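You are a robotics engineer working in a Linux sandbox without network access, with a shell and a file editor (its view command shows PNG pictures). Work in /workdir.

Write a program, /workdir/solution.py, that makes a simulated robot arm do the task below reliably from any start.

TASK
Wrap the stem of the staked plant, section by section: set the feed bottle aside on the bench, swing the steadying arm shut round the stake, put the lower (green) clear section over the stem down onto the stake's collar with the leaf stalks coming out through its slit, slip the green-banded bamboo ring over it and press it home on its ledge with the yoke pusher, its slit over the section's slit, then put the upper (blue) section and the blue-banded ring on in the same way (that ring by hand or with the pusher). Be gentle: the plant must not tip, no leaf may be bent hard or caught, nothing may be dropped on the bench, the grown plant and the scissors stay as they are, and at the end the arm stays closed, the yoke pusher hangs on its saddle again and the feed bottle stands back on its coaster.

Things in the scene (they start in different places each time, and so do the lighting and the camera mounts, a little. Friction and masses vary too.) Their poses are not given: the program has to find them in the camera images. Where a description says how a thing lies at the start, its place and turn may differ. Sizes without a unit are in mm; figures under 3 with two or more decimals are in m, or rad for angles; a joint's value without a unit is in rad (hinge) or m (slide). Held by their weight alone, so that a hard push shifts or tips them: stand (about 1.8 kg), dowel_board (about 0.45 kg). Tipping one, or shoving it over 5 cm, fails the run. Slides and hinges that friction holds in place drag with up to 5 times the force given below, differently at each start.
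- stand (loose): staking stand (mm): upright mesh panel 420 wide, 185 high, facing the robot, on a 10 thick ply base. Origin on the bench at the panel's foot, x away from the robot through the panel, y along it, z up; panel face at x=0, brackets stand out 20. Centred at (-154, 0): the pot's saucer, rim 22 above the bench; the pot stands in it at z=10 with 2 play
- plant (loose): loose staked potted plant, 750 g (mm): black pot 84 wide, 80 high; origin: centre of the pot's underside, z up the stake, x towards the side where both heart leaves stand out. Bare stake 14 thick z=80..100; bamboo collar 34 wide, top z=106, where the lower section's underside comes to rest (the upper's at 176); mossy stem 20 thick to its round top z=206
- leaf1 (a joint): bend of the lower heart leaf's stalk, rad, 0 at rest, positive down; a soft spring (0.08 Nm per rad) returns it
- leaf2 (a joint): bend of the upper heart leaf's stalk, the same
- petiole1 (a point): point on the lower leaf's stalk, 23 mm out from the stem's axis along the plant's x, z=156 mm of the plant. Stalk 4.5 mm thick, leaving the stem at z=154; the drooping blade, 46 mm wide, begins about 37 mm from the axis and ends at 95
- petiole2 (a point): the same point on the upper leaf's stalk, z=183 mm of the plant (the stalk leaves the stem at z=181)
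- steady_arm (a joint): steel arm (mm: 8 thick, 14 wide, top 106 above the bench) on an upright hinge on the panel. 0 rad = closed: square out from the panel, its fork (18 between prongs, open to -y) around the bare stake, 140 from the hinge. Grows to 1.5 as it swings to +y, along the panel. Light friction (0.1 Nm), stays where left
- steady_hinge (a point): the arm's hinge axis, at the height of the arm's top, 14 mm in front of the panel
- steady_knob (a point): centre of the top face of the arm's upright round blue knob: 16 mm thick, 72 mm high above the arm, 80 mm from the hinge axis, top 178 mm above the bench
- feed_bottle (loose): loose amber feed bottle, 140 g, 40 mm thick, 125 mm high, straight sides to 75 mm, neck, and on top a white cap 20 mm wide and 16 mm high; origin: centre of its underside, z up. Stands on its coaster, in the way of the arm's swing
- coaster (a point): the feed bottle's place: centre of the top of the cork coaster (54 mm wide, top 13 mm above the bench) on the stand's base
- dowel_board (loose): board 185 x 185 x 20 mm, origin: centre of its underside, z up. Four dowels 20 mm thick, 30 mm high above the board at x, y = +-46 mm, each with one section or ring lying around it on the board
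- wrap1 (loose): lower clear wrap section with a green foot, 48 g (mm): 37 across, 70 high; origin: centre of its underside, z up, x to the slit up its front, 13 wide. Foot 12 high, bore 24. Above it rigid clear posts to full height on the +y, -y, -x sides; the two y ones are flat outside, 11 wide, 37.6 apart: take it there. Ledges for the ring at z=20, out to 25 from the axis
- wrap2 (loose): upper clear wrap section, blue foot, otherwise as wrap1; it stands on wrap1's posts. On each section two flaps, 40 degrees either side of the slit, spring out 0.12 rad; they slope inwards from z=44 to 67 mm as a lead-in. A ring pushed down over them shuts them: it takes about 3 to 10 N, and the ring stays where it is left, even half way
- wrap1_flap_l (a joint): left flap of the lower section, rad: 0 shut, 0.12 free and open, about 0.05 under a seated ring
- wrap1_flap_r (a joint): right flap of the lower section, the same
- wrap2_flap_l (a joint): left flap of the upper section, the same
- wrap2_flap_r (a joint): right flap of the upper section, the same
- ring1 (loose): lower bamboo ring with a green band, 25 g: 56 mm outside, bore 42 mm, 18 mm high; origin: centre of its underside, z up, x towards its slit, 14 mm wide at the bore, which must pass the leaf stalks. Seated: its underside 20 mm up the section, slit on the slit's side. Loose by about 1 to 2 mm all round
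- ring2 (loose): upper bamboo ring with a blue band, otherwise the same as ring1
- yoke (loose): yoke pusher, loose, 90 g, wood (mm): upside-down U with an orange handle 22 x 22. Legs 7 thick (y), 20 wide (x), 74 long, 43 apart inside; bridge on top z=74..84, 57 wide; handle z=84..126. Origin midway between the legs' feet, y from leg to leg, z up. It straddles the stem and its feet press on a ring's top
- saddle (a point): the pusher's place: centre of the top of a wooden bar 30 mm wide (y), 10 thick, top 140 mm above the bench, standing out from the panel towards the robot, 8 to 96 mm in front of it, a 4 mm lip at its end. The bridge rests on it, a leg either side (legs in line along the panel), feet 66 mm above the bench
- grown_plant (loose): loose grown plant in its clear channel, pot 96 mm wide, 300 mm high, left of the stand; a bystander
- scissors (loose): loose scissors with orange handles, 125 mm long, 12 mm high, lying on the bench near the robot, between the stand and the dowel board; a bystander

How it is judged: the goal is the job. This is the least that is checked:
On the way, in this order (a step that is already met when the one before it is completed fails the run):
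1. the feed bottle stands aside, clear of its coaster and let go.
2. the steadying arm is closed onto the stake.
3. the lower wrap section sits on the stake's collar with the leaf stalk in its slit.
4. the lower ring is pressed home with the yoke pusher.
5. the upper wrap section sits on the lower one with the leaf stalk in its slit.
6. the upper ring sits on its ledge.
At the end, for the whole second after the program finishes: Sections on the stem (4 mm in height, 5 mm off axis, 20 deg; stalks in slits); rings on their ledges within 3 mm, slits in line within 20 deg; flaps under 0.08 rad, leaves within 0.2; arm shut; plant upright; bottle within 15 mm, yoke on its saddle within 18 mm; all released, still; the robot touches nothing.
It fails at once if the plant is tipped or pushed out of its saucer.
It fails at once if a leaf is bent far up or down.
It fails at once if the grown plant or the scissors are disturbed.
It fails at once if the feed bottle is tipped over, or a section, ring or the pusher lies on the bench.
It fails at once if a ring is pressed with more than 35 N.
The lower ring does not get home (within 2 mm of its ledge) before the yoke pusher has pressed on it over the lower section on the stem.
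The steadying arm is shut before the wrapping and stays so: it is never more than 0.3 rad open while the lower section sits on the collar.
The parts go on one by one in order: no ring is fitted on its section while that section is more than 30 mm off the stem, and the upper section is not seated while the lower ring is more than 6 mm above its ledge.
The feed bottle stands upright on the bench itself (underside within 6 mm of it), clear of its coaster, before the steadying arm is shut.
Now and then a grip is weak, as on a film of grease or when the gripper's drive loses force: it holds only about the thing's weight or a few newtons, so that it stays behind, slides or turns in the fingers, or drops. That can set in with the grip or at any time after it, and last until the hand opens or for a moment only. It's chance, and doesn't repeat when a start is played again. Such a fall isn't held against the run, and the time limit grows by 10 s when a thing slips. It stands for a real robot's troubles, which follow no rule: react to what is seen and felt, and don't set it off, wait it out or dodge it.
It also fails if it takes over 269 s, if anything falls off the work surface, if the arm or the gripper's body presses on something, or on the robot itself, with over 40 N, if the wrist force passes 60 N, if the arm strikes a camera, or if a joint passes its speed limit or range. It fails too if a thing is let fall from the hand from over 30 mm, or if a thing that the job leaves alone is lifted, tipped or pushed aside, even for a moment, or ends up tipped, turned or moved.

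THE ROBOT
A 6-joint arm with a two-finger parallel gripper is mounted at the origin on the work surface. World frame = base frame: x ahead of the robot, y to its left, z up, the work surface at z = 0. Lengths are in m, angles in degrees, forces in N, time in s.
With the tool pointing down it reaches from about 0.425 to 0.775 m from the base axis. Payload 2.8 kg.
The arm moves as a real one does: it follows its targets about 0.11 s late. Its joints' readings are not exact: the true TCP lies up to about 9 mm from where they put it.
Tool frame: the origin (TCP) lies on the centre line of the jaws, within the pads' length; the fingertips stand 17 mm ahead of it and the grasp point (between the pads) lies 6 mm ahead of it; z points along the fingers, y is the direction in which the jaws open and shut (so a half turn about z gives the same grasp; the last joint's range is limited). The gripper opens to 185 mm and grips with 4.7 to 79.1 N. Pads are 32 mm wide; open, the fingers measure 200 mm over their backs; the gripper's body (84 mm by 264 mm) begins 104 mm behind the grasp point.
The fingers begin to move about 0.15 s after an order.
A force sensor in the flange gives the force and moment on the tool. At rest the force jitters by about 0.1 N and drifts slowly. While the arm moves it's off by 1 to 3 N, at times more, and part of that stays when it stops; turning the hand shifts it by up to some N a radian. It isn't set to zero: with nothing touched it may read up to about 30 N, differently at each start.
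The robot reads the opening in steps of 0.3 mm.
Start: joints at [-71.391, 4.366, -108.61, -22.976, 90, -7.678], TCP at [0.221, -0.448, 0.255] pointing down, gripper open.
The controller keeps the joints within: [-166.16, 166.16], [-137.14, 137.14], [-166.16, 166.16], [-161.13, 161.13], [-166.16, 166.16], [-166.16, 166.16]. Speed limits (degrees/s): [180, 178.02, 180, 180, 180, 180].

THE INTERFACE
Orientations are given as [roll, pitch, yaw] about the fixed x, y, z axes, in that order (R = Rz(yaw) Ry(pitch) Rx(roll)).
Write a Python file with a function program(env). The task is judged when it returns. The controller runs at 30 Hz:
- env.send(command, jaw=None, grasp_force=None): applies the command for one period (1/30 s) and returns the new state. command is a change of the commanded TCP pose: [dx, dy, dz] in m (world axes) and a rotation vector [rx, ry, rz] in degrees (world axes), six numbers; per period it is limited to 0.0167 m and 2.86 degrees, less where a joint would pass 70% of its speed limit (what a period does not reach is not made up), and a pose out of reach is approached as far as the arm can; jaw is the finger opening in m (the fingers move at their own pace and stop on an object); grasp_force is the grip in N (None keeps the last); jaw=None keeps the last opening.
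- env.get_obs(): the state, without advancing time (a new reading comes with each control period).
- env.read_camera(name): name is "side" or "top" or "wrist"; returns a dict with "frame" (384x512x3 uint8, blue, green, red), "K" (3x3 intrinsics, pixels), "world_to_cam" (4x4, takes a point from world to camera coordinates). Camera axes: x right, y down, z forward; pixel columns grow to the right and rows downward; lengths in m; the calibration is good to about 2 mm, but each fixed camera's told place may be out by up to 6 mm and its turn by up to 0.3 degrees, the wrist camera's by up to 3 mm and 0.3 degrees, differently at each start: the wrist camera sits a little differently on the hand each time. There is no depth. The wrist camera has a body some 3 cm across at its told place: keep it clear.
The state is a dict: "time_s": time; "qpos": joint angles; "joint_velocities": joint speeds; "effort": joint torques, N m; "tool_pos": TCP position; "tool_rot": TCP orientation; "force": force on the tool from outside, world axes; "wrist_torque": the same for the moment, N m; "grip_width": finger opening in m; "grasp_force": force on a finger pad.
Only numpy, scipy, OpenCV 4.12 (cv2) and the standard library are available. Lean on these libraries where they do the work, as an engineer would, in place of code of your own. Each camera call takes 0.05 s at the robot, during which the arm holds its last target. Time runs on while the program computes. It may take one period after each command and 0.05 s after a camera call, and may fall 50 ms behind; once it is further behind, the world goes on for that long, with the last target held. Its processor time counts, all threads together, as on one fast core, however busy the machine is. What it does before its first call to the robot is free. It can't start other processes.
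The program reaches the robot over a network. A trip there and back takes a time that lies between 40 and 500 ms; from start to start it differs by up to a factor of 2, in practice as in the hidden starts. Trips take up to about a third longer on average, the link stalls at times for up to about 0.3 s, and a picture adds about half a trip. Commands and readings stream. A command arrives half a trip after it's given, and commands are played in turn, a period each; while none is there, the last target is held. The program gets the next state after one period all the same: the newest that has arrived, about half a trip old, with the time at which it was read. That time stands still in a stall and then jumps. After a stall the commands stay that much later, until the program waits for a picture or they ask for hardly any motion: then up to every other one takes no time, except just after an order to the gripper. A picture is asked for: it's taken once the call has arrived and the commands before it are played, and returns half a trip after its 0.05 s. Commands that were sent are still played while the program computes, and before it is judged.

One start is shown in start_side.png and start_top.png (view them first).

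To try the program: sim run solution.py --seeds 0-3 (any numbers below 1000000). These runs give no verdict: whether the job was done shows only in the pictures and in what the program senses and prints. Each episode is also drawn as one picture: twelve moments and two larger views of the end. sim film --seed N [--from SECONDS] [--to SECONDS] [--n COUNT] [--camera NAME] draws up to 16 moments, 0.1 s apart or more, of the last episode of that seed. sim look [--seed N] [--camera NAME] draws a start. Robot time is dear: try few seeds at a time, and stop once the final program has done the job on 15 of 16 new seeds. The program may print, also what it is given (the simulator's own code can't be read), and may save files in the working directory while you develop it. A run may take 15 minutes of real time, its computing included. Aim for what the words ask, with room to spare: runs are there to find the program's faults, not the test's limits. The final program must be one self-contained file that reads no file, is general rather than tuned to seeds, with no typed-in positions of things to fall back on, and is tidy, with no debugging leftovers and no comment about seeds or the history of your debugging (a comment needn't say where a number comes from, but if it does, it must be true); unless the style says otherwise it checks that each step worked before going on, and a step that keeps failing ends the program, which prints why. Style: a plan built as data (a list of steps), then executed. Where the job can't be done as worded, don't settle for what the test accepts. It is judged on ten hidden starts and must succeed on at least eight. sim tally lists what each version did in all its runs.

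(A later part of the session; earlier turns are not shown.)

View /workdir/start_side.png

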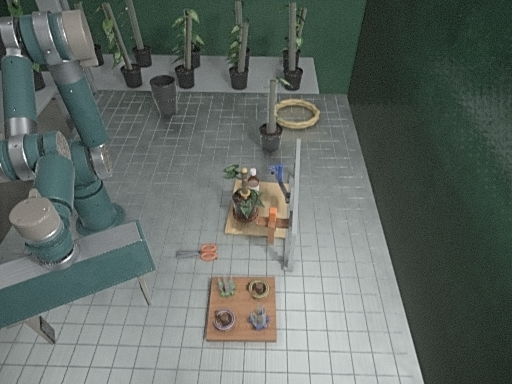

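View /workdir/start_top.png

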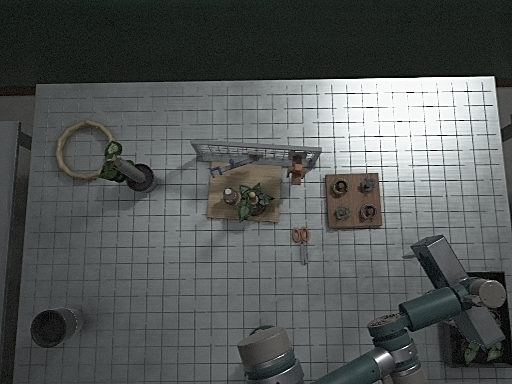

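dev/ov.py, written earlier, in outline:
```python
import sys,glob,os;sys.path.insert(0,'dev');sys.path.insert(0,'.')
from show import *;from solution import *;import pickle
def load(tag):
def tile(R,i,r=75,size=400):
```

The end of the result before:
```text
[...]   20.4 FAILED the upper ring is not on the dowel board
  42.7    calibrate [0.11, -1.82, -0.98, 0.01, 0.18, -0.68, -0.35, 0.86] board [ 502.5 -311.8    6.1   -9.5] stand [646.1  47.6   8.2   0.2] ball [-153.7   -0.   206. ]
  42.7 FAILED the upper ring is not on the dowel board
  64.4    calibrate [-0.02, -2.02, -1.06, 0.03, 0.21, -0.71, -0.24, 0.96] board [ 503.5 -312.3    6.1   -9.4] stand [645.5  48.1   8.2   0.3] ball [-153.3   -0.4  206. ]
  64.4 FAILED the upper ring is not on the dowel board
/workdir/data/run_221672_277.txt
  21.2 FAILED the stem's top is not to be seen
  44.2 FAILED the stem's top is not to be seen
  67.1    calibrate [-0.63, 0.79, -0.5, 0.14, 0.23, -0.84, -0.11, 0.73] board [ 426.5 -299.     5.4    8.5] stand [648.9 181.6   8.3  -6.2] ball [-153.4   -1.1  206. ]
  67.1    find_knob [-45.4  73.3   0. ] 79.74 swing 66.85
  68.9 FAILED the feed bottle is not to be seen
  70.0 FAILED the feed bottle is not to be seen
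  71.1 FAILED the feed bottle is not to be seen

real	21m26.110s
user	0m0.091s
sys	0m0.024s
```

```bash
cd /workdir; python3 -c "
import sys;sys.path.insert(0,'dev')
from ov import *
A=load('221672');B=load('221861');C=load('222147')
rows=[[],[],[]]
for R,i,c,r in((A,5,(285,205),60),(A,7,(285,240),60),(A,23,(260,185),50),(B,3,(285,190),100),(C,10,(285,205),50)):
    s=R['shots'][i];v=View(s,told_pose(s));rg,gb=v.chroma
    for k,im in enumerate((s['frame']*1.3,128+rg*300,128+gb*300)):
        o=crop(im,c,r,200/r)[:400,:400];o=cv2.resize(o,(400,400))
        if k:o=cv2.applyColorMap(np.clip(o,0,255).astype(np.uint8),cv2.COLORMAP_TURBO)
        rows[k].append(o)
grid(sum(rows,[]),5)
for f in B['finds'][4:11]: print(f[0],f[2],f[4],f[5])
"; grep amber data/run_221672_277.txt data/run_222147_163.txt; grep -h amber data/run_222[4-6]*.txt | awk '{printf "%s ",$NF}'; sed -n '/fit the upper/,/slip on/p' data/run_222472_326.txt
```

View /workdir/dev/m.png

```text
3 blue band [ 446.4 -346.4   26.2 -101.9] 0.014354409649968147
3 blue band [ 478.9 -256.3   26.2   64. ] 0.0
3 blue band [ 526.  -381.7   26.2 -152.2] 0.006757060997188091
3 blue band [ 555.9 -267.7   26.2  116.2] 0.1205497682094574
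2 blue band [ 554.4 -270.    26.2   90.9] 0.32509830594062805
3 blue band [ 555.9 -267.7   26.2  116.2] 0.1205497682094574
4 blue band [ 555.8 -273.9   26.2   69.4] 0.16970744729042053
data/run_221672_277.txt:  68.9    find #23 amber [519.7 286.5  21.3  -6.2] d [-13.6  11.8   0.    0. ] 0.35
data/run_221672_277.txt:  70.0    find #24 amber [519.6 286.4  21.3  -6.2] d [-13.7  11.8   0.    0. ] 0.33
data/run_221672_277.txt:  71.1    find #25 amber [519.8 286.6  21.3  -6.2] d [-13.5  11.9   0.    0. ] 0.34
data/run_222147_163.txt:  22.5    find #9 amber [521.8 115.4  20.8  -3.3] d [-14.8   2.9  -0.    0. ] 0.38
data/run_222147_163.txt:  24.2    find #10 amber [523.6 126.   20.8  -3.3] d [ 1.8 10.6 -0.   0. ] 0.30
data/run_222147_163.txt:  28.6    find #11 amber [521.5 123.2   7.8   0. ] d [-0.2  7.8 -0.   0. ] 0.57
data/run_222147_163.txt:  28.6    find #11 amber [524.3 122.9  20.8   0. ] d [ 2.8 -0.4  0.   0. ] 0.60
data/run_222147_163.txt:  28.6    find #11 amber [523.7 122.8  17.8   0. ] d [ 2.   7.5 -0.   0. ] 0.60
data/run_222147_163.txt:  28.6    find #11 amber [524.3 122.9  20.8   0. ] d [0.6 0.  0.  0. ] 0.60
data/run_222147_163.txt:  28.6    find #11 amber [525.2 122.7  25.4   0. ] d [3.5 7.3 0.  0. ] 0.61
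data/run_222147_163.txt:  28.6    find #11 amber [524.3 122.8  20.8   0. ] d [-0.9  0.2  0.   0. ] 0.60
data/run_222147_163.txt:  31.7    find #12 amber [523.1 127.1  20.8   0. ] d [-1.2  4.2  0.   0. ] 0.31
data/run_222147_163.txt:  35.0    find #13 amber [524.  124.6  29.   -0. ] d [ 1.1 -2.4  0.   0. ] 0.23
data/run_222147_163.txt:  41.3    find #14 amber [408.6 155.4   7.8  -3.3] d [-0.5 -4.6 -0.   0. ] 0.74
data/run_222147_163.txt: 171.6    find #45 amber [408.5 155.2   7.8  -3.3] d [-0.1 -0.2  0.   0. ] 0.74
data/run_222147_163.txt: 174.7    find #46 amber [409.  155.2  16.2  -3.3] d [1.  0.1 0.  0. ] 0.54
data/run_222147_163.txt: 180.3    find #47 amber [524.7 119.4  20.8  -3.3] d [-1.4  4.3  0.   0. ] 0.32
0.84 0.76 0.62 1.01 1.01 0.69 0.74 0.73 0.80 0.65 0.93 0.93 0.70 0.79 0.69 0.52 0.46 0.94 0.92 0.64 0.58  117.3 fit the upper section
 120.2    find #33 blue [ 512.9 -346.2   26.3 -170.6] d [-0.6  1.2  0.  -1.5] 0.76
 122.8    find #34 blue [ 513.1 -345.7   26.3 -171.1] d [ 0.2  0.5  0.  -0.5] 0.63
 122.8    take upper section [ -0.2   0.  -76.9 180. ] 37.38
 125.4    turn_on_spot [ 513.  -345.7   26.3  199.4]
 126.1    find #35 blue [ 512.8 -345.9   26.3  198.5] d [-0.2 -0.2  0.  -0.8] 0.76
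 129.8    find #36 blue [ 512.7 -345.1   26.3  198.2] d [-0.1  0.8  0.  -0.3] 0.62
 129.8    take upper section [ -0.3   0.  -60.1 180. ] 37.38
 130.7    find #37 blue [ 512.5 -344.9   35.2  198.6] d [0.1 0.1 0.  0. ] 0.63
 134.4    find #38 blue [ 425.9 -142.9  241.5  163. ] d [0.2 0.5 0.  0. ] 0.68
 140.2    lower [210.2, 195.7, 183.7] 191.00 xyerr [ 1.7 -0.5]
 142.5    find #39 blue [451.9 -72.9 191.  163.5] d [-0.2  1.2  0.   0.5] 0.80
 142.5 slip on the upper ring
```

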